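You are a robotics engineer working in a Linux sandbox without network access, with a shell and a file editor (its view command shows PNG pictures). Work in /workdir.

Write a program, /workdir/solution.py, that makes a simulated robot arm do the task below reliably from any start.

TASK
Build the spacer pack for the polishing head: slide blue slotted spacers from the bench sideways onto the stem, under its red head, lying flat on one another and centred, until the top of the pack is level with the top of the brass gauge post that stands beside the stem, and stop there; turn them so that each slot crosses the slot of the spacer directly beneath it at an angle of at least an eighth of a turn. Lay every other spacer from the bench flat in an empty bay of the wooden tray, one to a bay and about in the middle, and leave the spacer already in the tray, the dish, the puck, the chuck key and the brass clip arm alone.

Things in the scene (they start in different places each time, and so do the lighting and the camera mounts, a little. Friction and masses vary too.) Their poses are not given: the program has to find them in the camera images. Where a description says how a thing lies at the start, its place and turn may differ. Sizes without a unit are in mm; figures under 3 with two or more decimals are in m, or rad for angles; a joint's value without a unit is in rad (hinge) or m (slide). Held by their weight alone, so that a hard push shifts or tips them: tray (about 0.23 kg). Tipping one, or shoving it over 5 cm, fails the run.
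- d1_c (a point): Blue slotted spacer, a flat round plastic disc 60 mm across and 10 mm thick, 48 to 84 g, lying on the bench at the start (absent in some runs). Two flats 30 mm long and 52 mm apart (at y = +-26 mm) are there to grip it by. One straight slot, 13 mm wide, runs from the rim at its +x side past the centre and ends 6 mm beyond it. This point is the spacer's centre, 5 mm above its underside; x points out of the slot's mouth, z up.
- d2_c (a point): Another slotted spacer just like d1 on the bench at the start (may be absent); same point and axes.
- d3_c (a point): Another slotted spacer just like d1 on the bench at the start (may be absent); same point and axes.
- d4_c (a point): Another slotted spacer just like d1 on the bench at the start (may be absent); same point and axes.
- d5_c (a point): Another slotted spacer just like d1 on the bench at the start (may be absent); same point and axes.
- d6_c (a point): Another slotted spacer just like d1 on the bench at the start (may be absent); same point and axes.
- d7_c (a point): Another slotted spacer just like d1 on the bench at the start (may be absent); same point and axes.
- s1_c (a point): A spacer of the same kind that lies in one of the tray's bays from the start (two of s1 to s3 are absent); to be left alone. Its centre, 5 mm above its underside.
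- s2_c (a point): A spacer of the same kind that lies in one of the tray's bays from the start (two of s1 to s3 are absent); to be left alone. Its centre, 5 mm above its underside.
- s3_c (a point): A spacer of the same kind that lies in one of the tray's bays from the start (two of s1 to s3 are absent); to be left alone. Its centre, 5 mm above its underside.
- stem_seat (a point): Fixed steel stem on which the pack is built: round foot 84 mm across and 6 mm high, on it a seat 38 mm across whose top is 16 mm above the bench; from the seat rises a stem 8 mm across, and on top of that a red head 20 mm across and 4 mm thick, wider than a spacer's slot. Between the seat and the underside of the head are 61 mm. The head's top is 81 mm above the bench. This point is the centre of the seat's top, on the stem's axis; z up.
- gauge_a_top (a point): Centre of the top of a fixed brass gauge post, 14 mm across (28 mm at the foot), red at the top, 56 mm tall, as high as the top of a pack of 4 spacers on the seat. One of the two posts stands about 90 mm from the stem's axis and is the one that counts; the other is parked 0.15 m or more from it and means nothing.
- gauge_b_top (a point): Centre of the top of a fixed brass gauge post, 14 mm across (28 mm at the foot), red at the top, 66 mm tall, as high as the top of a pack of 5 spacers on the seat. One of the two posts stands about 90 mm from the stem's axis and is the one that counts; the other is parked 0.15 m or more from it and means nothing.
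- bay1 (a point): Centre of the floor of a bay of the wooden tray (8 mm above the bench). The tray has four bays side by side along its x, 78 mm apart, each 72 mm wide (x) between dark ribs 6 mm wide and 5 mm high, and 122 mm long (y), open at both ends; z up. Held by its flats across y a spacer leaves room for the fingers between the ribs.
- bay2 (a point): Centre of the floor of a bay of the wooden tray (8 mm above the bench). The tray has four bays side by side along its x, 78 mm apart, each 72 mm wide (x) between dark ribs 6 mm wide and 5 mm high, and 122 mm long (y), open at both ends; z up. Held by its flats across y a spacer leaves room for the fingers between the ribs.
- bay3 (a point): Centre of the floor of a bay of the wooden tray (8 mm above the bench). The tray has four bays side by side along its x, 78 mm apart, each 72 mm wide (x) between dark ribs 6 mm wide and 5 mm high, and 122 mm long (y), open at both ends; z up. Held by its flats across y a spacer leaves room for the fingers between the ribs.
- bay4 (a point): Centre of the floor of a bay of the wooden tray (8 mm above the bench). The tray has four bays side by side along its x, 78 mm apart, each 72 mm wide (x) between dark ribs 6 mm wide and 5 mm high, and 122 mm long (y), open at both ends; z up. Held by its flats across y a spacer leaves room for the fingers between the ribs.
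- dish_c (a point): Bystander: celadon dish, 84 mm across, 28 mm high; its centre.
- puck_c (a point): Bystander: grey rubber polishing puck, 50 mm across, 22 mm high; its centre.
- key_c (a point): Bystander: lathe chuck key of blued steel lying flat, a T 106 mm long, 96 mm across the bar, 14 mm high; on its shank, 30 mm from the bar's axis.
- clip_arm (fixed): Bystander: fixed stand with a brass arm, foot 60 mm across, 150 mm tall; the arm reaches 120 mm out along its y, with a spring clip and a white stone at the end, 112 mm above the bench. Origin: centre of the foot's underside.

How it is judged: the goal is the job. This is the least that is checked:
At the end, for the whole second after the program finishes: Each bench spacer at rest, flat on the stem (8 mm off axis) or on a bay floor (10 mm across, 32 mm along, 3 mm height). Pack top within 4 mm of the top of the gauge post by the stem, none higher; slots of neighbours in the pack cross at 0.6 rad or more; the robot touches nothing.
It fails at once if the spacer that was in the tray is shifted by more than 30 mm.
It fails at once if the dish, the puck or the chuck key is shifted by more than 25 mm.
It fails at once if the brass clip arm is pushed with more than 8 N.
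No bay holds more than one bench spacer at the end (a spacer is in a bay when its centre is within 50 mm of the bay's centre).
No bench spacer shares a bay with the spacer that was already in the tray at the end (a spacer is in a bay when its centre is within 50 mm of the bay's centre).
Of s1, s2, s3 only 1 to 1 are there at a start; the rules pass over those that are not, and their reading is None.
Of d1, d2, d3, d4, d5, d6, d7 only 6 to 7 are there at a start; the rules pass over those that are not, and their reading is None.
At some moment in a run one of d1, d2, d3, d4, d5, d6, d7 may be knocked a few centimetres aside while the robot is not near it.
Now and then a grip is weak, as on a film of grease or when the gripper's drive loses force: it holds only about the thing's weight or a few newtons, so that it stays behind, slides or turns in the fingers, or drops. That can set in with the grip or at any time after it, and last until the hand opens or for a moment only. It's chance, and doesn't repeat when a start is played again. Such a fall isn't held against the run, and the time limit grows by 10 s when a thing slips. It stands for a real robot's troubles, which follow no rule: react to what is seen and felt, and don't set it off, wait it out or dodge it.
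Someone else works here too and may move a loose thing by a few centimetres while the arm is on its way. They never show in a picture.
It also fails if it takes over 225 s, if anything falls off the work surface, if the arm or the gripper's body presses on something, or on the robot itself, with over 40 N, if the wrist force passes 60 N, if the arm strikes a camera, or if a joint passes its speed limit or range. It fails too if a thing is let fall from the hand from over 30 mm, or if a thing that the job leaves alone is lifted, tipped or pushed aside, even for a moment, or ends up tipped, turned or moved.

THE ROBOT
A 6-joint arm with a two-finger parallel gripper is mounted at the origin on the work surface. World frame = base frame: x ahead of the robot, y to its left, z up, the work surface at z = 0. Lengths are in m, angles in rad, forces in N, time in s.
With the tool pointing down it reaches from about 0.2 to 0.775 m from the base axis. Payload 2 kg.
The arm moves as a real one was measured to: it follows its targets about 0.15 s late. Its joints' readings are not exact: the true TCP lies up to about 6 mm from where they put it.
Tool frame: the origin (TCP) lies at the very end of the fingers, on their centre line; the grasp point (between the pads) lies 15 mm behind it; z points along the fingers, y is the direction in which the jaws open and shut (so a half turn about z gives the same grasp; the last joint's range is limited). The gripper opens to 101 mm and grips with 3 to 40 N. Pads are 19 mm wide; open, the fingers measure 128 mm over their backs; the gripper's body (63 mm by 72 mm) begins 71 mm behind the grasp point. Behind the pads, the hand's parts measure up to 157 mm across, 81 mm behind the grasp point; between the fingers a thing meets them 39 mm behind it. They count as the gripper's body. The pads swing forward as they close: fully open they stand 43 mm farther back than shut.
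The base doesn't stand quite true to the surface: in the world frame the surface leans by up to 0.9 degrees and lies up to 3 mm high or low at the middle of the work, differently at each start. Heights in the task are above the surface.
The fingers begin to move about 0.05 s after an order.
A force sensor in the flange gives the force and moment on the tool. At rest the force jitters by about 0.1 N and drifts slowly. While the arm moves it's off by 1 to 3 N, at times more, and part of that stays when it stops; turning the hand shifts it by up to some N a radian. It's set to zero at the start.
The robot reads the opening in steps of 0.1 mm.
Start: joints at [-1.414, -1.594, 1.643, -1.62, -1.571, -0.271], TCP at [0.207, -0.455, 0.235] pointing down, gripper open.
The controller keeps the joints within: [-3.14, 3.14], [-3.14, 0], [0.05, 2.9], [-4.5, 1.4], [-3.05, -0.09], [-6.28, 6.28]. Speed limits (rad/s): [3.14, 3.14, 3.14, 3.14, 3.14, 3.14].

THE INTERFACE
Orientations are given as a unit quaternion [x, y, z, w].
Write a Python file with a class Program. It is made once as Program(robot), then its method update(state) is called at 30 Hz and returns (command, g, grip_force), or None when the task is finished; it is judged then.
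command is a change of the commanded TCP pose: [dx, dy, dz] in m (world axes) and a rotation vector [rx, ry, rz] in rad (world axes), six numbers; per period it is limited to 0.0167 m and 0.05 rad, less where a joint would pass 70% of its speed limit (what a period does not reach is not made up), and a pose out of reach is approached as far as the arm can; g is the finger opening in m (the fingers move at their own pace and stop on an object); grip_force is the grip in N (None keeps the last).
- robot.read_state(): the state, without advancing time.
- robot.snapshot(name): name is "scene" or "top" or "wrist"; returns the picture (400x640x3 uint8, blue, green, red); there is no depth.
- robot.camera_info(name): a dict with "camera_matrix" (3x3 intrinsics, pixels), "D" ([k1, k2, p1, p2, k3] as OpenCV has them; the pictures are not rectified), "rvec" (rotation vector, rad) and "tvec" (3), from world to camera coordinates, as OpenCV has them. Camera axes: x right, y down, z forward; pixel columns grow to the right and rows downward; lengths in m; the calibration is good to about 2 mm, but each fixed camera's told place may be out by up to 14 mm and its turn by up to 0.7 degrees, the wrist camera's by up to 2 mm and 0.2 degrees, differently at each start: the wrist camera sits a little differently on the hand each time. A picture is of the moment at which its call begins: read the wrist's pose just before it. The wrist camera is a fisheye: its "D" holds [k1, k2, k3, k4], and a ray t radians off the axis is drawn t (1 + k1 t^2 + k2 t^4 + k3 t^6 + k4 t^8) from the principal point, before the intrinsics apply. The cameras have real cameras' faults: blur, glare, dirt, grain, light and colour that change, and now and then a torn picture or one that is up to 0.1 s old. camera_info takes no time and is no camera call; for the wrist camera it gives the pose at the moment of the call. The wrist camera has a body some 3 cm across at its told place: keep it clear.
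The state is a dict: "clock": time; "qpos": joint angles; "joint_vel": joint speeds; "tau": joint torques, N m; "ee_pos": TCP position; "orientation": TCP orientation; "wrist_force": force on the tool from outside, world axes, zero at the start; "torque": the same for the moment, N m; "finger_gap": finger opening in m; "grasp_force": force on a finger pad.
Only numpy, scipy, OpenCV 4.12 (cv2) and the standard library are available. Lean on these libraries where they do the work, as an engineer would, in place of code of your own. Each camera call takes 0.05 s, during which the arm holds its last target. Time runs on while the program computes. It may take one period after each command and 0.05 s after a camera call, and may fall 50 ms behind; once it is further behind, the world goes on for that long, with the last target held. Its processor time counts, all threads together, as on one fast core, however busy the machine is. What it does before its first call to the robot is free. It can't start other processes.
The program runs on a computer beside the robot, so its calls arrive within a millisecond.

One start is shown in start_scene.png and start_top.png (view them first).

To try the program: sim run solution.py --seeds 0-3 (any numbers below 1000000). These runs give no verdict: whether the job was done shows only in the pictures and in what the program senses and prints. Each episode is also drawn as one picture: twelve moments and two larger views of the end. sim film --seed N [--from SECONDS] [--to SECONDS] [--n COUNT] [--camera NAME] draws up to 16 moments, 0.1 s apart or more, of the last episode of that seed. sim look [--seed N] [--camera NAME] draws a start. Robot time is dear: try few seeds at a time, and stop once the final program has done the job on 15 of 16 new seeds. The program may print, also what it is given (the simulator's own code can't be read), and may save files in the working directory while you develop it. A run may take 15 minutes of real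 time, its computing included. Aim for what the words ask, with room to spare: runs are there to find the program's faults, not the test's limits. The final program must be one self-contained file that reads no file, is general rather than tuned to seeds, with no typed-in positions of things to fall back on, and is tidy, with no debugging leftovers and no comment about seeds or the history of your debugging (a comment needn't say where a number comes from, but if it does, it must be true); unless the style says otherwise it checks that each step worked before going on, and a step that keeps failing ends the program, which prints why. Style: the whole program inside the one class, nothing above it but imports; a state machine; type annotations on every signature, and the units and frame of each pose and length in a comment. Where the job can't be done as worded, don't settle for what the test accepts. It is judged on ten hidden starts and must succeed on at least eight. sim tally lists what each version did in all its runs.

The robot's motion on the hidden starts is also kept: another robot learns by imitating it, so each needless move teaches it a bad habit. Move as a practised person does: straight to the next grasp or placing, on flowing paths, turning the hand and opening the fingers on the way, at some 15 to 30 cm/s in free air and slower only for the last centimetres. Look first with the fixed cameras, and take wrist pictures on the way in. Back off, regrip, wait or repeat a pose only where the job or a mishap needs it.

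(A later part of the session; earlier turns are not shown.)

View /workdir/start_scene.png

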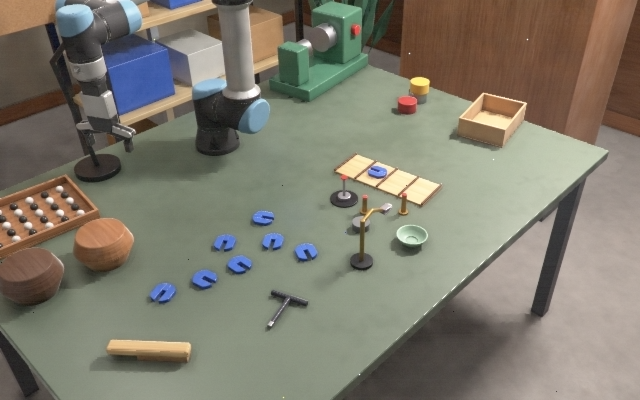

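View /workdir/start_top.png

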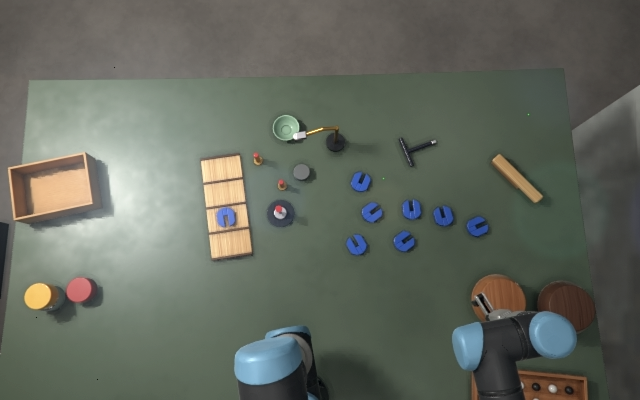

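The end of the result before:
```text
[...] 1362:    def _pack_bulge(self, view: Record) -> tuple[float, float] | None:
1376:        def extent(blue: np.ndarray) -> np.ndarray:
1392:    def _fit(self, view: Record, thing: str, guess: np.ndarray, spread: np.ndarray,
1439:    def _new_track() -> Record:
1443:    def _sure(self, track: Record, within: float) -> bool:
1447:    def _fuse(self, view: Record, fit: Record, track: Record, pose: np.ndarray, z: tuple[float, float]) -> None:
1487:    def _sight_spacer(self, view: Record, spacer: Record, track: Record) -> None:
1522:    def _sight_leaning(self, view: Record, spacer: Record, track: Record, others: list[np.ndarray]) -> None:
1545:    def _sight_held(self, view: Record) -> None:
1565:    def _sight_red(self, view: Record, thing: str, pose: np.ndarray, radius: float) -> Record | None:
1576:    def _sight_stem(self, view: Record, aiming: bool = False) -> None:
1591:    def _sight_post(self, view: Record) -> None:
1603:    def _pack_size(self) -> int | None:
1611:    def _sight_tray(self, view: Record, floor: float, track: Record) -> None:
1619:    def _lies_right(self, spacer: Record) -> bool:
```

View /workdir/pics/part_6_1024.png

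```bash
cd /workdir && sed -n 1,440p solution.py
```

```bash
cd /workdir && sed -n 500,660p solution.py; sed -n 728,836p solution.py; sed -n 948,992p solution.py
```

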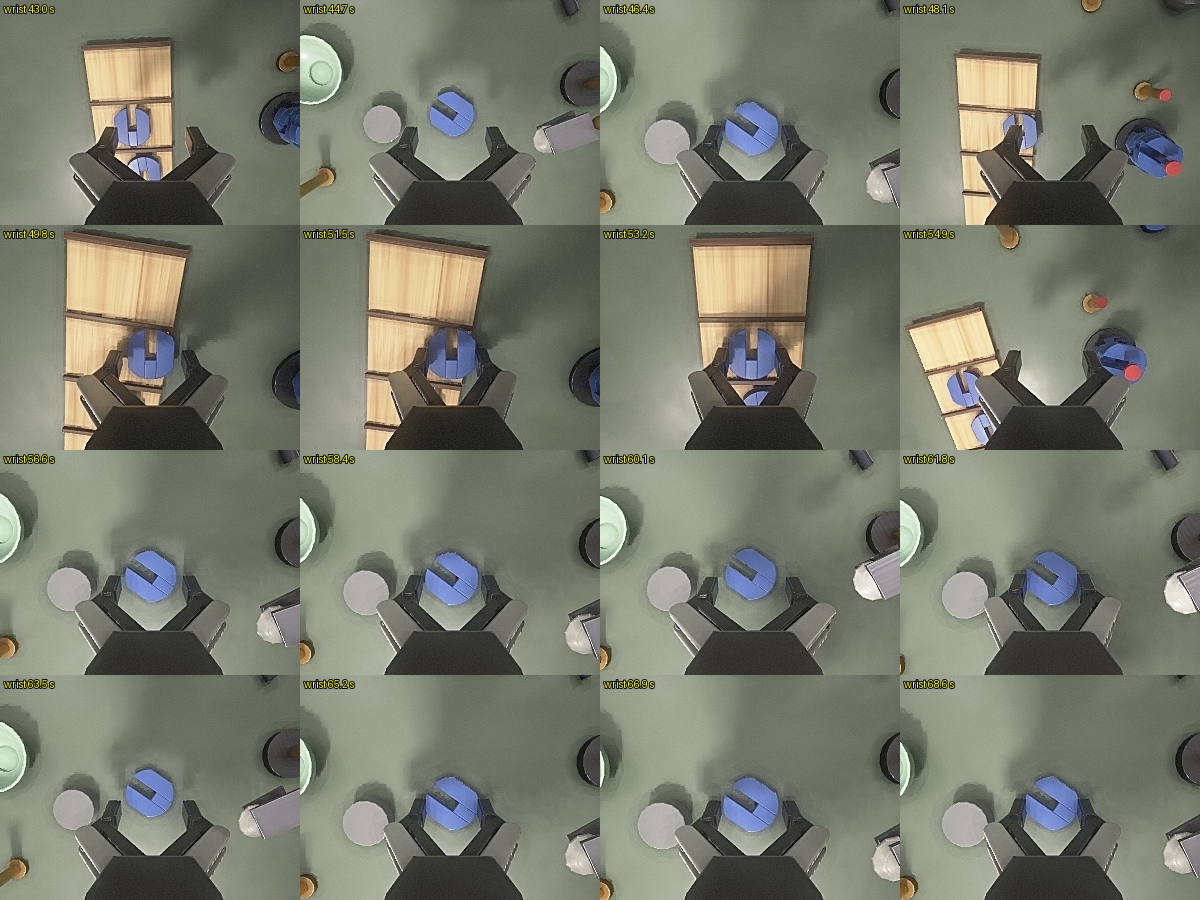

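```text
from collections import Counter, deque
from itertools import product
from types import SimpleNamespace as Record
from typing import Any, Callable, Generator

import cv2
import numpy as np
from scipy import ndimage
from scipy.optimize import linear_sum_assignment
from scipy.spatial.distance import cdist
from scipy.spatial.transform import Rotation


class Program:
    """Builds the spacer pack on the stem and lays the other spacers in the tray.

    Lengths are in m, angles in rad, forces in N and times in s. Positions are in the world
    (robot base) frame unless a comment says otherwise. A "pose" is [x, y, z, roll, pitch, yaw].
    The arm is steered by the "grip frame": the frame that a well gripped spacer has (origin at
    its centre, x out of its slot, z up). A "plan" is a picture redrawn on a level plane, with
    rows along world x and columns along world y.

    Each state is a generator that yields once per control period and returns the next state:

        survey > choose > reach > (feel) > grasp > thread or stow > lower > release > choose ... verify

    Mishaps lead through set_aside, drag, recover, square or search, and from there back to choose.
    """

    Step = Generator[None, None, str]

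    # Things (m).
    RADIUS, FLATS, THICK = 0.030, 0.052, 0.010      # spacer
    SLOT, SLOT_END = 0.013, 0.006                   # slot's width, and its end beyond the centre
    SEAT, HEAD = 0.016, 0.081                       # tops of seat and head above the bench
    POSTS = {4: 0.056, 5: 0.066}                    # spacers in the pack: height of the post
    POST_FOOT = 0.006                               # top of a post's foot above the bench
    POST_RING = 0.090                               # from the stem's axis to the post that counts
    BAY_PITCH, BAY_FLOOR = 0.078, 0.008             # along the tray's x; above the bench
    TRAY_HALF = (0.159, 0.061)                      # half sizes along the tray's x and y
    CLIP_ARM = ((0.0, 0.012, 0.0, 0.155), (0.025, 0.012, 0.14, 0.157), (0.045, 0.012, 0.14, 0.157),
                (0.067, 0.012, 0.125, 0.147), (0.088, 0.016, 0.1, 0.13), (0.105, 0.016, 0.1, 0.125),
                (0.120, 0.016, 0.1, 0.125))         # way out from the pole, radius, bottom, top

    UP = np.array([0.0, 0.0, 1.0, 0.0, 0.0, 0.0])   # one metre upward, as a change of pose

    # Hand.
    LEAN = 0.175                                    # rad back: keeps the camera above the clip arm
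    FINGERTIP = (-0.0015, 0.0, -0.001)              # m, grip frame: middle of the fingers' ends
    PAD = 0.009                                     # m from there to their front and back corners
    SOLE = 0.0025                                   # m from their lowest corner to a spacer's underside
    SPREAD, SQUEEZE = 0.014, 0.004                  # m of opening over and under a spacer's width
    GRIP = 18.0                                     # N
    OUTLINE = ((235, 222), (262, 222), (272, 290), (320, 345), (368, 290), (378, 222), (405, 222),
               (430, 226), (445, 272), (505, 280), (505, 335), (465, 400), (175, 400), (135, 335),
               (135, 280), (195, 272), (210, 226))  # px: what the fingers hide in a wrist picture

    # Motion.
    TICK = 1 / 30                                   # s per control period
    SPEEDS = ((0.0, 0.01, 0.05, 0.12), (0.02, 0.05, 0.085, 0.25))   # m still to go: m/s
    ACCELERATION = 0.8                              # m/s^2
    TURN_ARM = 0.22                                 # m of path that one rad of turn counts as
    SMOOTHING = 0.04                                # s, each of two lags on the steered pose
    NEAREST = 0.35                                  # m from the base axis to which the hand withdraws
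    ENTRY = 0.060                                   # m before the stem's axis where a slide begins
    HOVER = 0.0065                                  # m above its rest at which a spacer arrives
    CROSSING = 1.15                                 # rad: least angle between neighbouring slots
    CREEP = {"spacer": 0.014, "fingers": 0.009}     # m/s while feeling for contact with these
    TOUCH, BUMP = 2.0, 9.0                          # N: setting down; striking something
    TRIES = 5                                       # failures of one kind with one spacer

    # Vision.
    CELL = 0.0025                                   # m per cell of a plan
    BENCH = (np.array([0.5, 0.0]), (0.375, 0.65))   # m: centre and half sizes of the area searched
    EXPOSURE = 0.05                                 # s that a picture takes
    SHUTTER = ((0.1, 0.2), (0.2, 0.4))              # m still to go: s between wrist pictures
    BULGE = 0.0045                                  # m that a spacer may seem to stick out of the pack
    KNOWN = 0.0015                                  # m: standard error of a height known well enough
    RANGE_ERROR = 0.02                              # share by which a fit misjudges the distance
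    MEMORY = 7                                      # earlier sightings kept of a thing
    FLAT = np.array([0.01, 0.01, 0.008, 0.01, 0.01, 0.3])       # pose spread of a level thing
    ASKEW = np.array([0.01, 0.01, 0.012, 0.15, 0.15, 0.3])      # pose spread of a fallen spacer

    def __init__(self, robot: Any) -> None:
        cv2.setNumThreads(1)
        self.robot = robot
        self.states = {"survey": self._survey, "choose": self._choose, "reach": self._reach,
                       "feel": self._feel, "grasp": self._grasp, "thread": self._thread,
                       "stow": self._stow, "set_aside": self._set_aside, "drag": self._drag,
                       "lower": self._lower, "release": self._release, "recover": self._recover,
                       "square": self._square, "search": self._search, "verify": self._verify}
        self._build_models()

        self.stem = np.zeros(6)                     # pose of the top of the stem's head
        self.post = np.zeros(6)                     # pose of the top of the post that counts, roughly
        self.parked = np.zeros(2)                   # [x, y] of the other post
        self.tray = np.zeros(6)                     # pose of the middle of the tray's floor
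        self.taken_bay = -1                         # the bay of the tray's own spacer
        self.resident: np.ndarray | None = None     # that spacer's [x, y] in the tray's frame
        self.clip_arm = np.zeros((0, 2))            # [x, y] of each piece in CLIP_ARM
        self.clutter = np.zeros((0, 2))             # [x, y] of spots taken up by other things
        self.spacers: list[Record] = []             # those that lay on the bench at the start
        self.pack: list[Record] = []                # those on the stem, lowest first
        self.bulge = (0.0, 0.0)                     # rad, m: what sticks out of it, see _pack_bulge
        self.refuted: list[np.ndarray] = []         # [x, y] where a rumoured spacer proved not to be

        self.target: Record | None = None           # the spacer being fetched or carried
        self.held: np.ndarray | None = None         # its pose in the grip frame while gripped
        self.grasped = Record()                     # how it was taken, see _grasp
        self.grip = Record()                        # the grip chosen for it, see _best_grip
        self.job = ""                               # where it goes: "pack", "bay" or "bench"
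        self.rest = np.zeros(6)                     # the pose in which it is to lie there

        self.asides: list[float] = []               # m, grip frame: y at which held spacers appear
        self.shifts = {"top": np.zeros(2), "scene": np.zeros(2)}    # [dx, dy] added to the cameras' told places
        self.hues: dict[str, float] = {}            # by fixed camera: the limit of the spacers' hue
        self.soundings: list[np.ndarray] = []       # what touch told of the bench, see _bench
        self.head = self._new_track()               # sightings of the stem's head
        self.post_heights: list[float] = []         # m, readings of the post that counts
        self.anchored = False                       # whether the wrist camera has set the map right
        self.failures: Counter[tuple] = Counter()   # by reason and spacer, see _retry
        self.pictured = -1.0                        # clock at the last wrist picture

        self.now = robot.read_state()
        self.sent = self._tcp(self.now)             # 4x4: the TCP pose the controller aims at
        self.aim = self._pose(self.sent @ np.linalg.inv(self.tool))     # grip frame's pose
        self.lags = [self.aim.copy(), self.aim.copy()]                  # that pose, smoothed
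        self.trail: deque[np.ndarray] = deque([self.aim.copy()], maxlen=5)  # its measured poses
        self.pace = np.zeros(6)                     # their rate of change, per s
        self.behind = 0.0                           # m of path that the last command fell short
        self.force_zero = np.zeros(3)               # N, world axes: the wrist force's slow offset
        self.opening = self.FLATS + self.SPREAD     # m, ordered of the fingers
        self.period = self.TICK                     # s since the last command
        self.step = self.states["survey"]()

    def update(self, state: dict) -> tuple[np.ndarray, float, float] | None:
        """Runs the states for one period: the TCP's change (m, rad, world axes), opening (m) and grip (N)."""
        self.period, interval = self.TICK, max(state["clock"] - self.now["clock"], self.TICK)
        self.force_zero += 0.1 * (self.now["wrist_force"] - self.force_zero)
        self.now = state
        self.trail.append(self._pose(self._tcp(state) @ np.linalg.inv(self.tool), self.aim[5]))
        self.pace = (self.trail[-1] - self.trail[-2]) / interval
        while True:
            try:
                next(self.step)
                return self._command(), self.opening, self.GRIP
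            except StopIteration as end:
                if end.value == "done":
                    return None
                self.step = self.states[end.value]()

    # ------------------------------------------------------------------ states

    def _survey(self) -> Step:
        """Maps the bench with the fixed cameras."""
        yield
        views = self._look_round(3)
        found = [self._find_spacers(view, *self.BENCH, self.THICK) for view in views]
        pairs = (found[1][:, None, :2] - found[0][None, :, :2]).reshape(-1, 2)
        pairs = pairs[np.linalg.norm(pairs, axis=1) < 0.08]
        if len(pairs) < 3:
            return self._retry("the fixed cameras do not show the same spacers", "survey")
        alike = cdist(pairs, pairs) < 0.015
        discord = pairs[alike[alike.sum(1).argmax()]].mean(0)       # m, scene less top
        for name, view, rows, share in zip(self.shifts, views, found, (0.35, -0.65)):
            self.shifts[name] += share * discord
            view.eye[:2] += share * discord
            rows[:, :2] += share * discord

        self.tray, fit = self._find_tray(views, *self.BENCH, np.arange(-18, 18) * np.pi / 36)
        if fit < 0.3:
            return self._retry("the tray is not to be seen", "survey")
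        self._find_resident(views)
        seen = [pose for pose in self._merge(found) if not self._over_tray(pose)]
        if len(seen) < min(self.POSTS) or not self._find_fixtures(views, np.array(seen)):
            return self._retry("the stem, its post or the spacers are not to be seen", "survey")
        self.spacers = [self._new_spacer(pose) for pose in seen]
        for view in views:
            hues = np.nan_to_num([self._hue(view, pose, 0.02, self.THICK) for pose in seen])
            self.hues[view.name] = max(float(np.median(hues)) + 0.15, 0.52)
        self.clutter = self._find_clutter(views[0])
        return "choose"

    def _choose(self) -> Step:
        """Picks the spacer to fetch next: one with room for the fingers, and on the way."""
        yield from ()                               # choosing takes no time
        loose = [spacer for spacer in self.spacers if spacer.place == "bench"]
        if not loose:
            return "verify"
        if len(self.pack) >= min(self.POSTS) and self._pack_size() is None:
            return self._retry("the post's height is unclear", "search")
        self.job = "pack" if len(self.pack) < (self._pack_size() or max(self.POSTS)) else "bay"
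        end = self.stem if self.job == "pack" else self.tray

        def effort(spacer: Record) -> float:
            way = cdist([spacer.pose[:2]], [self.aim[:2], end[:2]])[0] @ (1.0, 0.5)
            return way + self._best_grip(spacer).cost + max(spacer.misses - 1, 0) - 0.5 * spacer.fallen

        self.target = min(loose, key=effort)
        return "reach"

    def _reach(self) -> Step:
        """Brings the open fingers round the target, following it in wrist pictures."""
        spacer, track = self.target, self._new_track()
        grip = self.grip = self._best_grip(spacer)
        self.opening = grip.opening
        self.head = self._new_track()

        def goal() -> np.ndarray:
            return self._grip_pose(spacer, grip)

        def watch(left: float) -> str:
            stale = 0.7 if left > 0.022 else 4.0    # s; close up the fingers may hide the spacer
            if (left > 0.004 or not self._sure(track, stale)) and self._picture_due(left, spacer.pose):
                view, before = self._look("wrist"), spacer.pose.copy()
                self._sight_stem(view)
                self._sight_spacer(view, spacer, track)
                jump = spacer.pose[:2] - before[:2]
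                if not self.anchored and track.sightings:
                    self.anchored = True
                    self._shift_map(jump, spacer)
                elif np.linalg.norm(jump) > 0.006 and left < min(0.045, 0.012 + 2 * np.linalg.norm(jump)):
                    return "moved"                  # this low, a sidestep could strike the spacer
                if abs(goal()[5] - end_yaw) > 0.5:
                    return "moved"
                if self._grip_room(spacer, grip, self._grip_obstacles(spacer)) < min(grip.room, 0.004) - 0.004:
                    return "crowded"
            if not self._sure(track, stale):
                return "wait"
            if spacer.bay >= 0 and self._in_its_bay(spacer):
                return "in place"
            return "creep" if left < (0.02 if grip.room < 0.002 else 0.006 * self._raised(spacer)) else "go"

        end_yaw = goal()[5]
        around = np.all(np.abs(goal() - self.aim) < (0.008, 0.008, 0.015, 0.05, 0.05, 0.15))
        outcome = yield from self._follow(self._short_route(goal) if around else self._route(goal, 0.08), watch, 0.025)
        if spacer.rumoured:
            self._settle_rumour(spacer, bool(track.sightings))
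        if outcome == "in place":
            spacer.place, spacer.fallen = "bay", False
            return "choose"
        if outcome == "moved":
            return self._retry("the spacer has moved", "reach")
        if outcome == "crowded":
            return self._retry("something has come too close to the spacer", "choose")
        if outcome != "arrived":
            spacer.misses += 1
            return self._retry(f"reaching for a spacer: {outcome}", "search")
        known = self._bench(spacer.pose)[1] < self.KNOWN
        return "grasp" if known and not spacer.misses and not self._raised(spacer) else "feel"

    def _feel(self) -> Step:
        """Finds by touch the height of what the target lies on, where sight alone is not enough."""
        spacer, raised = self.target, self._raised(self.target)
        heel = self._heel(self.opening, self.aim[4])
        deepest = spacer.pose[2] - self.THICK / 2 - (0.007 + self._dip(spacer) if raised else 0.012) - heel
        if (yield from self._creep_down(deepest, self.CREEP["fingers"])):
            level = self.trail[-1][2] + heel
            spacer.pose[2] = min(level + self.THICK / 2, spacer.pose[2] + 0.002 if raised else np.inf)
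            self.grip.sounding = None if raised else np.r_[1.0, spacer.pose[:2] - self.BENCH[0], level]
            self._halt(np.r_[self.aim[:2], level + self.SOLE - self._heel(self.grip.width, self.aim[4]), self.aim[3:]])
        elif raised:
            self.aim = self._grip_pose(spacer, self.grip) - (0.001 + self._dip(spacer)) * self.UP
        else:
            return self._retry("the bench is not where it was seen", "search")
        return "grasp"

    def _grasp(self) -> Step:
        """Shuts the fingers, unless the pack needs mending first, and checks the hold by its width."""
        spacer, grip = self.target, self.grip
        mended = self.failures["the pack has been disturbed", id(spacer)]
        if self.job == "pack" and self.pack and not mended and not any(s.fallen for s in self.spacers):
            mend = self._check_pack(["top"])
            if mend in ("square", "choose"):
                return self._retry("the pack has been disturbed", mend)
        yield from self._settle(0.0015)
        self.opening = grip.width - self.SQUEEZE
        began, gap, zero = self.now["clock"], np.inf, self.force_zero[2]
        while self.now["clock"] < began + (0.2 if gap - self.now["finger_gap"] < 0.0002 else 1.0):
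            gap = self.now["finger_gap"]
            if self.now["wrist_force"][2] - zero > self.BUMP:       # the pads swing onto the bench
                self._halt(self.aim + 0.0004 * self.UP)
            yield
        gap = self.now["finger_gap"]
        if self._empty():
            spacer.misses += 1
            return self._retry("the fingers caught nothing", "recover")
        drags = self.failures["a spacer leans", id(spacer)]                 # glare can feign a slight lean
        leaning = self._dip(spacer) > 0.003 * (1 + drags + (self.job != "pack"))
        shallow = gap < grip.width - (0.0016 if grip.plain else 0.0026)     # pads sink further over an edge
        spacer.pose[3:] = 0, 0, self.trail[-1][5] - grip.turn               # the pads have squared it
        self.held = self._pose(np.linalg.inv(self._matrix(self.trail[-1])) @ self._matrix(spacer.pose))
        self.held[1] = np.median(self.asides or [0.0])
        self.grasped = Record(gap=gap, pose=spacer.pose.copy(), held=self.held.copy(),
                              shaken=self._raised(spacer), askew=0)
        spacer.place, spacer.bay = "hand", -1
        if leaning or shallow:
            spacer.misses += shallow
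            return self._retry("a spacer leans" if leaning else "the fingers did not get a full hold", "drag")
        if grip.sounding is not None:               # a full hold shows that it was the bench that was felt
            self.soundings.append(grip.sounding)
        if gap > grip.width + 0.002 or (self.job == "pack" and not grip.plain):
            return self._retry("a spacer is not held squarely", "set_aside")
        return "thread" if self.job == "pack" else "stow"

    def _thread(self) -> Step:
        """Carries the spacer to the stem and slides it on, a little above the pack."""
        heading, first = self._heading(), self._bench(self.stem)[1] > self.KNOWN
        way_in = np.array([np.cos(heading), np.sin(heading), 0.0])
        self.head = self._new_track()

        def goal() -> np.ndarray:
            self.rest = np.r_[self.stem[:2], self._pack_level(len(self.pack)), 0, 0, heading]
            return self._carry_pose(self.rest, self.HOVER + 0.003 * (first and len(self.pack) < 4))

        def watch(left: float) -> str:
            if 0.01 < left < 0.3 and self._picture_due(left):
                view = self._look("wrist")
                if left > 0.07 or self.grasped.askew:   # closer in, the pack blurs its outline
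                    self._sight_held(view)
                self._sight_stem(view, True)
            return self._grip_verdict(self._sure(self.head, 0.7) or left < 0.04)

        if heading == self.aim[5] and not self.failures["carrying a spacer: blocked", id(self.target)]:
            route = self._short_route(goal)
        else:
            route = self._route(goal, 0.105 if first else 0.06, -self.ENTRY * way_in)
        return self._after_carry((yield from self._follow(route, watch, 0.048)), "thread")

    def _stow(self) -> Step:
        """Carries the spacer to the nearest empty bay, to a little above its floor."""
        taken = {self.taken_bay} | {other.bay for other in self.spacers if other.place == "bay"}
        empty = [bay for bay in range(4) if bay not in taken]
        if not empty:
            return self._retry("no bay is empty", "set_aside")
        ways = np.linalg.norm(self._bays(self.tray)[empty] - self.aim[:2], axis=1)
        bay = self.target.bay = empty[int(ways.argmin())]
        self.tray[2] = self._bench(self._bays(self.tray)[bay])[0] + self.BAY_FLOOR
        floor, track = self.tray[2], self._new_track()

        def goal() -> np.ndarray:
            yaw = self.tray[5] - self.grip.turn
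            self.rest = np.r_[self._bays(self.tray)[bay], floor + self.THICK / 2, 0, 0, yaw]
            return self._carry_pose(self.rest, self.HOVER + 0.001)

        def watch(left: float) -> str:
            if 0.01 < left < 0.25 and self._picture_due(left):
                view = self._look("wrist")
                if self.grip.plain:
                    self._sight_held(view)
                self._sight_tray(view, floor, track)
            return self._grip_verdict(self._sure(track, 2.0))

        route = self._route(goal, 0.07)
        return self._after_carry((yield from self._follow(route, watch, 0.02)), "stow")

    def _set_aside(self) -> Step:
        """Carries a badly held spacer to a clear place, to be gripped afresh."""
        self.job, self.target.bay = "bench", -1
        homes = np.array([spacer.home for spacer in self.spacers])
        ways = np.linalg.norm(homes[:, :2] - self.aim[:2], axis=1)
        home = homes[np.argmax(np.minimum(self._room(homes[:, :2]), 0.05) - 0.02 * ways)]
        self.rest = np.r_[home[:2], self._bench(home)[0] + self.THICK / 2, 0, 0, home[5]]
        drooping = 0.025 if self.grasped.askew else 0.0     # m that its rim may hang low

        def goal() -> np.ndarray:
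            return self._carry_pose(self.rest, self.HOVER + drooping)

        def watch(left: float) -> str:
            return "go"

        route = self._route(goal, 0.07 + drooping)
        return self._after_carry((yield from self._follow(route, watch)), "set_aside")

    def _drag(self) -> Step:
        """Draws a leaning or poorly held spacer, barely lifted, to where it can lie flat and free."""
        here = self.target.pose[:2]
        moves = np.array([far * np.array([np.cos(bearing), np.sin(bearing)])
                          for far in np.arange(0, 0.14, 0.015) for bearing in np.arange(24) * np.pi / 12])
        rooms = np.array([self._room(here + share * moves) for share in np.linspace(0.2, 1, 5)])
        cost = np.linalg.norm(moves, axis=1) * (1 + 100 * np.maximum(self.RADIUS - rooms, 0).mean(0))
        move = moves[np.argmin(cost + 20 * np.maximum(0.046 - rooms[-1], 0))]
        lifted = self.aim + (0.008 if self._over_tray(here, self.RADIUS) else 0.002) * self.UP
        yield from self._glide([(lifted, 0.002)], lifted + np.r_[move, 0, 0, 0, 0])
        ground = self._bench(self.aim)[0]
        deepest = ground + self.SOLE - self._heel(self.FLATS, self.aim[4])
        if (yield from self._creep_down(deepest, self.CREEP["fingers"])):
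            self._halt(self.trail[-1] + 0.0003 * self.UP)
        self.target.pose = np.r_[self._held_pose()[:2], ground + self.THICK / 2, 0, 0, self.target.pose[5]]
        return "recover"

    def _lower(self) -> Step:
        """Sets the spacer down until it is felt to bear, and checks the height at which it does."""
        deepest = self._carry_pose(self.rest, -0.012 if self.job == "pack" and self.pack else -0.006)[2]
        if not (yield from self._creep_down(deepest, self.CREEP["spacer"])):
            self.grasped.shaken = True
            return "release"
        self._halt(np.r_[self.aim[:2], self.trail[-1][2] + 0.0002, self.aim[3:]])
        yield from self._settle(0.001)
        under = {"pack": self.SEAT + len(self.pack) * self.THICK, "bay": self.BAY_FLOOR, "bench": 0.0}
        felt = self._held_pose()[2] - under[self.job]       # world z that it would have on the bench
        level, error = self._bench(self.rest)
        miss = felt - self.THICK / 2 - level
        if self.job == "pack" and self.pack and miss < -0.007 and not self.grasped.shaken:
            lost = self.pack.pop()
            lost.place, lost.fallen, lost.pose = "bench", True, self._behind_pack(lost.pose[5])
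            return self._retry("the top spacer has come off the pack", "thread")
        self.grasped.shaken |= abs(miss) > 0.002 + 3 * error
        if not self.grasped.shaken:
            self.soundings.append(np.r_[0.0, self.rest[:2] - self.grasped.pose[:2], felt - self.grasped.pose[2]])
        return "release"

    def _release(self) -> Step:
        """Lets go, and checks that the spacer lies where it should and that the rest still do."""
        spacer = self.target
        spacer.pose = self._held_pose()
        spacer.pose[2:5] = self._pack_level(len(self.pack)) if self.job == "pack" else self.rest[2], 0, 0
        self.held, self.opening = None, self.grip.width + self.SPREAD
        spacer.place, spacer.fallen = "hand", False
        yield
        views = self._look_round()
        yield
        if self.job != "bench" and not self._lies_right(spacer):
            return self._retry("a spacer did not come to lie right", "recover")
        self._rescan(views)
        spacer.place = self.job
        if self.job == "pack":
            self.pack.append(spacer)
        return "choose"

    def _recover(self) -> Step:
        """Opens the hand after losing a spacer, and looks where it went."""
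        self.held, self.opening = None, self.FLATS + self.SPREAD
        self.target.place, self.target.fallen = "bench", True
        yield from self._pause(0.4)
        self._rescan(self._look_round(), self.target)
        return "choose"

    def _square(self) -> Step:
        """Pushes spacers that stick out of the pack back on, with the tips of the shut fingers."""
```

```text
            self.bulge = yaw, out = bulge
            if out > 0.022 and self._rumour(self._behind_pack(yaw)):    # too far out to stay on
                return "choose"
            return "square" if out > self.BULGE else "sound"
        return "hidden"

    def _retry(self, why: str, state: str) -> str:
        """Counts a failure; gives the state that mends it, or ends the program if it recurs."""
        self.failures[why, id(self.target)] += 1
        if self.failures[why, id(self.target)] >= self.TRIES:
            print(f"giving up after {self.TRIES} tries: {why}")
            return "done"
        print(f"{self.now['clock']:.1f} s: {why}")
        return state

    def _after_carry(self, outcome: str, again: str) -> str:
        """The state that follows a carry with this outcome."""
        if outcome == "arrived":
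            return "lower"
        if outcome == "dropped":
            pose = self.target.pose = self._held_pose()
            close = np.linalg.norm(pose[:2] - self.rest[:2]) < self.RADIUS and pose[2] < self.rest[2] + 0.015
            if close and self.job != "bench":
                return "release"
            pose[2:5] = self._bench(pose)[0] + self.THICK / 2, 0, 0
            return self._retry("a spacer slipped out of the fingers", "recover")
        self.grasped.shaken = True
        regrip = outcome == "askew" or self.failures["carrying a spacer: blocked", id(self.target)] > 0
        return self._retry(f"carrying a spacer: {outcome}", "set_aside" if regrip else again)

    def _grip_verdict(self, sure: bool) -> str:
        """Whether a carry may go on, given whether its end has been seen well."""
        if self._half_on():
            return "go"
        by_its_edge = self.now["finger_gap"] < self.grasped.gap - 0.0012 and self.now["grasp_force"] > self.GRIP / 2
        if self.grasped.askew > 2 or (by_its_edge and self.job == "pack"):
            return "askew"
        return "go" if sure and not self.grasped.askew else "wait"

    def _dropped(self) -> bool:
        """Whether the held spacer is gone; also notes any sign that it has moved in the fingers."""
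        if self.held is None:
            return False
        gap = self.now["finger_gap"]
        self.grasped.shaken |= abs(gap - self.grasped.gap) > 0.0004 or self.now["grasp_force"] < self.GRIP / 2
        return self._empty()

    def _empty(self) -> bool:
        """Whether the fingers have shut as far as they were told without meeting anything."""
        return self.now["finger_gap"] < self.grip.width - self.SQUEEZE + 0.001 and self.now["grasp_force"] < 3.0

    # ------------------------------------------------------------------ the map

    def _new_spacer(self, pose: np.ndarray, rumoured: bool = False) -> Record:
        """A spacer on the bench, with its pose and a "home" pose where there is room for it.

        Its "place" is "bench", "hand", "pack" or "bay". A "fallen" one may lean or lie on something;
        a "rumoured" one has turned up during the work and is yet to be seen by the wrist camera.
        """
        home = self.spacers[0].home if rumoured else pose
        return Record(pose=pose.copy(), home=home.copy(), place="bench", bay=-1, misses=0,
                      fallen=rumoured, rumoured=rumoured)

    def _behind_pack(self, yaw: float) -> np.ndarray:
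        """About where a spacer comes to lie that slides off the pack with its slot at this yaw."""
        place = self.stem[:2] - 0.065 * np.array([np.cos(yaw), np.sin(yaw)])
        return np.r_[place, self._bench(place)[0] + self.THICK, 0, 0, yaw]

    def _shift_map(self, shift: np.ndarray, but: Record | None = None) -> None:
        """Moves all that the fixed cameras gave by [dx, dy], to agree with the wrist camera."""
        loose = [s.pose for s in self.spacers if s.place == "bench" and s is not but]
        for place in (*self.shifts.values(), self.stem, self.post, self.parked, self.tray,
                      *self.clip_arm, *self.clutter, *loose, *(spacer.home for spacer in self.spacers)):
            place[:2] += shift

    def _bench(self, at: np.ndarray) -> tuple[float, float]:
        """World z of the bench under a point, and its standard error.

        The bench is a plane fitted to the soundings: [1, dx, dy, z] for a height felt at (dx, dy)
        from the middle, and [0, dx, dy, dz] for the rise between where a spacer was taken and set down.
        """
        rows = np.reshape(self.soundings, (-1, 4)) / 0.0006
        covariance = np.linalg.inv(rows[:, :3].T @ rows[:, :3] + np.diag(np.array([0.005, 0.009, 0.009]) ** -2))
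        here = np.r_[1.0, at[:2] - self.BENCH[0]]
        return float(here @ covariance @ rows[:, :3].T @ rows[:, 3]), float(np.sqrt(here @ covariance @ here))

    def _expected(self, at: np.ndarray, above: float) -> tuple[float, float]:
        """World z of a point this far above the bench, and how far sight may overrule it."""
        level, error = self._bench(at)
        return level + above, error if error > self.KNOWN else 0.0002

    def _pack_level(self, index: int) -> float:
        """World z of the centre of the pack's spacer of this index."""
        level, error = self._bench(self.stem)
        return (level if error < self.KNOWN else self.stem[2] - self.HEAD) + self.SEAT + (index + 0.5) * self.THICK

    def _raised(self, spacer: Record) -> bool:
        """Whether a spacer may have fallen on something other than the bare bench."""
        return spacer.fallen and (spacer.pose[2] - self._bench(spacer.pose)[0] > self.THICK / 2 + 0.004
                                  or self._dip(spacer) > 0.0025
                                  or np.linalg.norm(spacer.pose[:2] - self.stem[:2]) < 0.07
                                  or self._over_tray(spacer.pose, self.RADIUS))

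    def _dip(self, spacer: Record) -> float:
        """How far the rim of a leaning spacer dips below its centre."""
        return self.RADIUS * float(np.sin(np.hypot(*spacer.pose[3:5]))) if spacer.fallen else 0.0

    def _from_stem(self) -> float:
        """How far the held spacer's centre is from the stem's axis; infinite if it is above the head."""
        below = self.held is not None and self.aim[2] < self.stem[2]
        return float(np.linalg.norm(self.aim[:2] - self.stem[:2])) if below else np.inf

    def _half_on(self) -> bool:
        """Whether the held spacer has the stem in its slot, at the height of the pack's top."""
        return self._from_stem() < self.RADIUS and abs(self.aim[2] - self._pack_level(len(self.pack)) - 0.003) < 0.006

    def _bays(self, tray: np.ndarray) -> np.ndarray:
        """The [x, y] of the four bays' centres, for a pose of the tray."""
        return tray[:2] + np.outer((np.arange(4) - 1.5) * self.BAY_PITCH, [np.cos(tray[5]), np.sin(tray[5])])

    def _in_tray_frame(self, pose: np.ndarray, bay: int | None = None) -> np.ndarray:
        """How far a pose lies from the centre of the tray or of a bay, along the tray's x and y."""
        offset = pose[:2] - (self.tray[:2] if bay is None else self._bays(self.tray)[bay])
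        return np.abs(offset @ self._matrix(self.tray)[:2, :2])

    def _over_tray(self, pose: np.ndarray, margin: float = 0.0) -> bool:
        """Whether a pose lies over the tray, or within a margin of it."""
        return bool(np.all(self._in_tray_frame(pose) - margin < self.TRAY_HALF))

    def _in_taken_bay(self, pose: np.ndarray) -> bool:
        """Whether a pose lies in the bay of the tray's own spacer."""
        return bool(np.all(self._in_tray_frame(pose, self.taken_bay) < (self.BAY_PITCH / 2, self.TRAY_HALF[1])))

    def _in_its_bay(self, spacer: Record) -> bool:
        """Whether a spacer lies about in the middle of the bay it was laid in."""
        return bool(np.all(self._in_tray_frame(spacer.pose, spacer.bay) < (0.005, 0.012)))

    def _obstacles(self, but: Record | None = None) -> np.ndarray:
        """Known things as upright cylinders: rows of [x, y, radius, world z of bottom and top]."""
        pile = self.SEAT + len(self.pack) * self.THICK
        things = [(self.stem, 0.010, 0, self.HEAD), (self.stem, 0.042, 0, 0.006), (self.clip_arm[0], 0.03, 0, 0.012),
                  (self.stem, self.RADIUS if self.pack else 0.019, 0, pile),
                  (self._bays(self.tray)[self.taken_bay], 0.04, 0, self.BAY_FLOOR + self.THICK)]
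        for post in (self.post, self.parked):
            things += [(post, 0.007, 0, max(self.POSTS.values())), (post, 0.014, 0, self.POST_FOOT)]
        things += [(point, *piece[1:]) for point, piece in zip(self.clip_arm, self.CLIP_ARM)]
        rows = [(*at[:2], radius, *(self._bench(at)[0] + np.array(heights))) for at, radius, *heights in things]
        rows += [(*s.pose[:2], self.RADIUS, -1.0, s.pose[2] + self.THICK / 2) for s in self.spacers
                 if s.place in ("bench", "bay") and s is not but]
        return np.array(rows)

    def _room(self, places: np.ndarray) -> np.ndarray:
        """How far each [x, y] is from the nearest thing but the target, or from the end of the arm's reach."""
        things = self._obstacles(self.target)
        things = np.vstack([things[things[:, 3] < 0.05, :3], np.c_[self.clutter, np.zeros(len(self.clutter))]])
        tray = [(self._in_tray_frame(place) - self.TRAY_HALF).max() for place in places]
        reach = 0.28 - abs(np.linalg.norm(places, axis=1) - 0.5)
        return np.min([(cdist(places, things[:, :2]) - things[:, 2]).min(1), tray, reach], axis=0)

    def _rescan(self, views: list[Record], lost: Record | None = None) -> None:
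        """Brings the map up to date with the fixed cameras' views; a lost spacer may be anywhere."""
    # ------------------------------------------------------------------ planning

    @staticmethod
    def _pad_setback(opening: float) -> float:
        """How far the fingers' ends stand behind the TCP at an opening (55 mm swinging links)."""
        shut = 0.058
        return 0.055 * float(np.cos(shut) - np.cos(np.arcsin(np.sin(shut) + opening / 0.11)))

    def _heel(self, opening: float, pitch: float) -> float:
        """The height of the fingers' lowest corner over the grip frame's origin, with that frame pitched."""
        tip = self.tool[:3, 3] - self._pad_setback(opening) * self.tool[:3, 2]
        return float(np.cos(pitch) * tip[2] - np.sin(pitch) * tip[0] - self.PAD * np.sin(self.LEAN - pitch))

    def _hand(self, opening: float, loaded: bool = False) -> np.ndarray:
        """The hand as upright cylinders: rows of [x, y, z (grip frame), radius, half height]."""
        half, back = opening / 2, self._pad_setback(opening)
        side = [(x, half + 0.006, back + 0.005, 0.007, 0.005) for x in (0.004, -0.004)]         # pads
        side += [(0, half + 0.009, back + 0.022, 0.011, 0.012), (0, half + 0.016, back + 0.047, 0.014, 0.012),
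                 (0, 0.022, 0.075, 0.018, 0.012)]                                               # links
        side += [(x, 0.019, z, 0.018, 0.012) for x in (0.015, -0.015) for z in (0.098, 0.122, 0.146, 0.17)]  # body
        parts = [(x, sign * y, -z, *size) for x, y, z, *size in side for sign in (1, -1)]
        parts = np.array(parts + [(x, 0, -0.173, 0.022, 0.02) for x in (0.055, 0.098)])         # camera
        parts[:, :3] = parts[:, :3] @ self.tool[:3, :3].T + self.tool[:3, 3]                    # from the tool frame
        return np.vstack([parts, (0, 0, 0, self.RADIUS, self.THICK / 2)]) if loaded else parts

    @staticmethod
    def _clearance(poses: np.ndarray, hand: np.ndarray, obstacles: np.ndarray) -> np.ndarray:
        """The least gap between the hand and the obstacles at each of some poses of the grip frame."""
        obstacles = obstacles[cdist(obstacles[:, :2], poses[:, :2]).min(1) < 0.15]
        turns = Rotation.from_euler("xyz", poses[:, 3:]).as_matrix()
        parts = (poses[:, None, :3] + hand[:, :3] @ turns.transpose(0, 2, 1)).reshape(-1, 3)
        radius, half = np.tile(hand[:, 3:].T, len(poses))[..., None]
        beside = cdist(parts[:, :2], obstacles[:, :2]) - obstacles[:, 2] - radius
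        over = np.maximum(parts[:, 2:] - obstacles[:, 4], obstacles[:, 3] - parts[:, 2:]) - half
        return np.maximum(beside, over).reshape(len(poses), -1).min(1, initial=1.0)

    def _best_grip(self, spacer: Record) -> Record:
        """The plainest grip that leaves room for the hand.

        A grip may be narrower, moved along the flats, shallower, leaning further back (under the
        clip arm) or turned so that it takes the spacer across its rim. Its "sounding" is for _feel to fill in.
        """
        obstacles, best = self._grip_obstacles(spacer), Record(cost=np.inf)
        for price, turn, lean, spread, along, rise in self.grips:
            if price >= best.cost:
                break
            width = 2 * self.RADIUS if turn else self.FLATS
            grip = Record(plain=not (turn or lean), turn=turn, lean=lean, along=along, rise=rise, width=width,
                          opening=width + spread + (0.01 if self._dip(spacer) > 0.006 else 0.0), sounding=None)
            grip.room = self._grip_room(spacer, grip, obstacles)
            grip.cost = price + 200 * max(0.004 - grip.room, 0)
            if grip.cost < best.cost:
                best = grip
        return best

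    def _grip_obstacles(self, spacer: Record) -> np.ndarray:
        """The obstacles to gripping a spacer; one that has left its home may lie by other things too."""
        obstacles = self._obstacles(spacer)
        if np.linalg.norm(spacer.pose[:2] - spacer.home[:2]) > 0.012:
            near = self.clutter[np.linalg.norm(self.clutter - spacer.pose[:2], axis=1) < 0.08]
            top = self._bench(spacer.pose)[0] + 0.03
            obstacles = np.vstack([obstacles, *((*spot, 0.002, -1.0, top) for spot in near)])
        obstacles[:, 4] -= 0.003                    # the fingers may pass closer above than beside
        return obstacles

    def _grip_room(self, spacer: Record, grip: Record, obstacles: np.ndarray) -> float:
        """The least gap between hand and obstacles while the hand comes down on a spacer and shuts."""
        pose = self._grip_pose(spacer, grip) - self._dip(spacer) * self.UP
        way_in = np.array([self._lifted(pose, height) for height in (0, 0.01, 0.03, 0.05)])
        return float(min(self._clearance(way_in, self._hand(grip.opening), obstacles).min(),
                         self._clearance(pose[None], self._hand(grip.width), obstacles)[0]))

    def _grip_pose(self, spacer: Record, grip: Record) -> np.ndarray:
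        """The pose of the grip frame that takes the spacer with this grip."""
        x, y, z, _, _, yaw = spacer.pose
        z += self.SOLE + grip.rise - self.THICK / 2 - self._heel(grip.width, -grip.lean)
        outward = np.arctan2(y, x)
        return np.array([x + grip.along * np.cos(yaw), y + grip.along * np.sin(yaw), z, 0, -grip.lean,
                         outward + self._wrap(yaw + grip.turn - outward)])

    @staticmethod
    def _lifted(pose: np.ndarray, height: float) -> np.ndarray:
        """A pose of the grip frame raised by a height; a hand that leans further back draws back too."""
        back = 1.7 * height * min(pose[4], 0.0)
        return pose + (back * np.cos(pose[5]), back * np.sin(pose[5]), height, 0, 0, 0)

    def _carry_pose(self, rest: np.ndarray, above: float) -> np.ndarray:
        """The pose of the grip frame that has the held spacer this far above a pose."""
        pose = self._pose(self._matrix(rest) @ np.linalg.inv(self._matrix(self.held)), rest[5])
        pose[2] += above
        return pose

    def _held_pose(self) -> np.ndarray:
        """The pose of the held spacer."""
        return self._pose(self._matrix(self.trail[-1]) @ self._matrix(self.held), self.aim[5])

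    def _heading(self) -> float:
        """The yaw at which to slide the held spacer on: crossing the slot beneath, and handy."""
        yaws = np.r_[self.aim[5], np.arctan2(self.stem[1], self.stem[0]) + np.linspace(-1.5, 1.7, 65)]
        entries = np.zeros((len(yaws), 6))
        entries[:, :2] = self.stem[:2] - self.ENTRY * np.c_[np.cos(yaws), np.sin(yaws)]
        entries[:, 2], entries[:, 5] = self._pack_level(len(self.pack)) + self.HOVER, yaws
        room = self._clearance(entries, self._hand(self.FLATS), self._obstacles())
        cost = np.linalg.norm(entries[:, :2] - self.aim[:2], axis=1) + 0.08 * np.abs(yaws - self.aim[5])
        cost += 50 * np.maximum(0.01 - room, 0)
        least = np.full(len(yaws), self.CROSSING)
        cost[0], least[0] = -1.0 if self._half_on() else np.inf, self.CROSSING - 0.2
        if self.pack:
            cost += 10.0 * (np.abs(np.sin(yaws - self.pack[-1].pose[5])) < np.sin(least))
            yield

    def _creep_down(self, deepest: float, speed: float) -> Generator[None, None, bool]:
        """Lowers the hand until it touches something, at most to this world z; tells whether it did."""
        zero, began = self.force_zero[2], self.now["clock"]
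        while self.trail[-1][2] > deepest + 0.0005 and self.now["clock"] < began + 5 and not self._dropped():
            if self.now["wrist_force"][2] - zero > self.TOUCH:
                return True
            zero += 0.1 * (self.now["wrist_force"][2] - zero)
            self.aim[2] = max(deepest, self.aim[2] - speed * self.period)
            yield
        return False

    def _glide(self, corners: list[tuple[np.ndarray, float]], end: np.ndarray) -> Step:
        """Runs through fixed corners to a pose."""
        curve = self._round(self.aim, corners, end)

        def course() -> np.ndarray:
            return curve

        def watch(left: float) -> str:
            return "go"

        return (yield from self._follow(course, watch))

    def _withdraw(self, height: float, aside: float) -> Step:
        """Lifts the hand to a height, bending at the top away from the stem and the clip arm."""
        up = self._lifted(self.aim, max(height - self.aim[2], 0.0))
        outward = up[:2] / np.linalg.norm(up[:2])
        across = np.array([-outward[1], outward[0]])
        if self._over_tray(up):
            way = across * np.copysign(aside, across @ (up[:2] - self.stem[:2]))
        else:
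            way = -outward * np.clip(np.linalg.norm(up[:2]) - self.NEAREST, 0.0, aside)
        return (yield from self._glide([(up, 0.03)], up + np.r_[way, 0, 0, 0, 0]))

    def _settle(self, within: float) -> Generator[None, None, None]:
        """Waits until the hand is this near its aim, making up any way the controller has cut."""
        began = self.now["clock"]
        while np.linalg.norm(self.trail[-1][:3] - self.aim[:3]) > within and self.now["clock"] < began + 1.5:
            if np.linalg.norm(self.trail[-1] - self.trail[0]) < 0.0002:
                self.sent = self._tcp(self.now)
                yield from self._pause(0.2)
            yield
```

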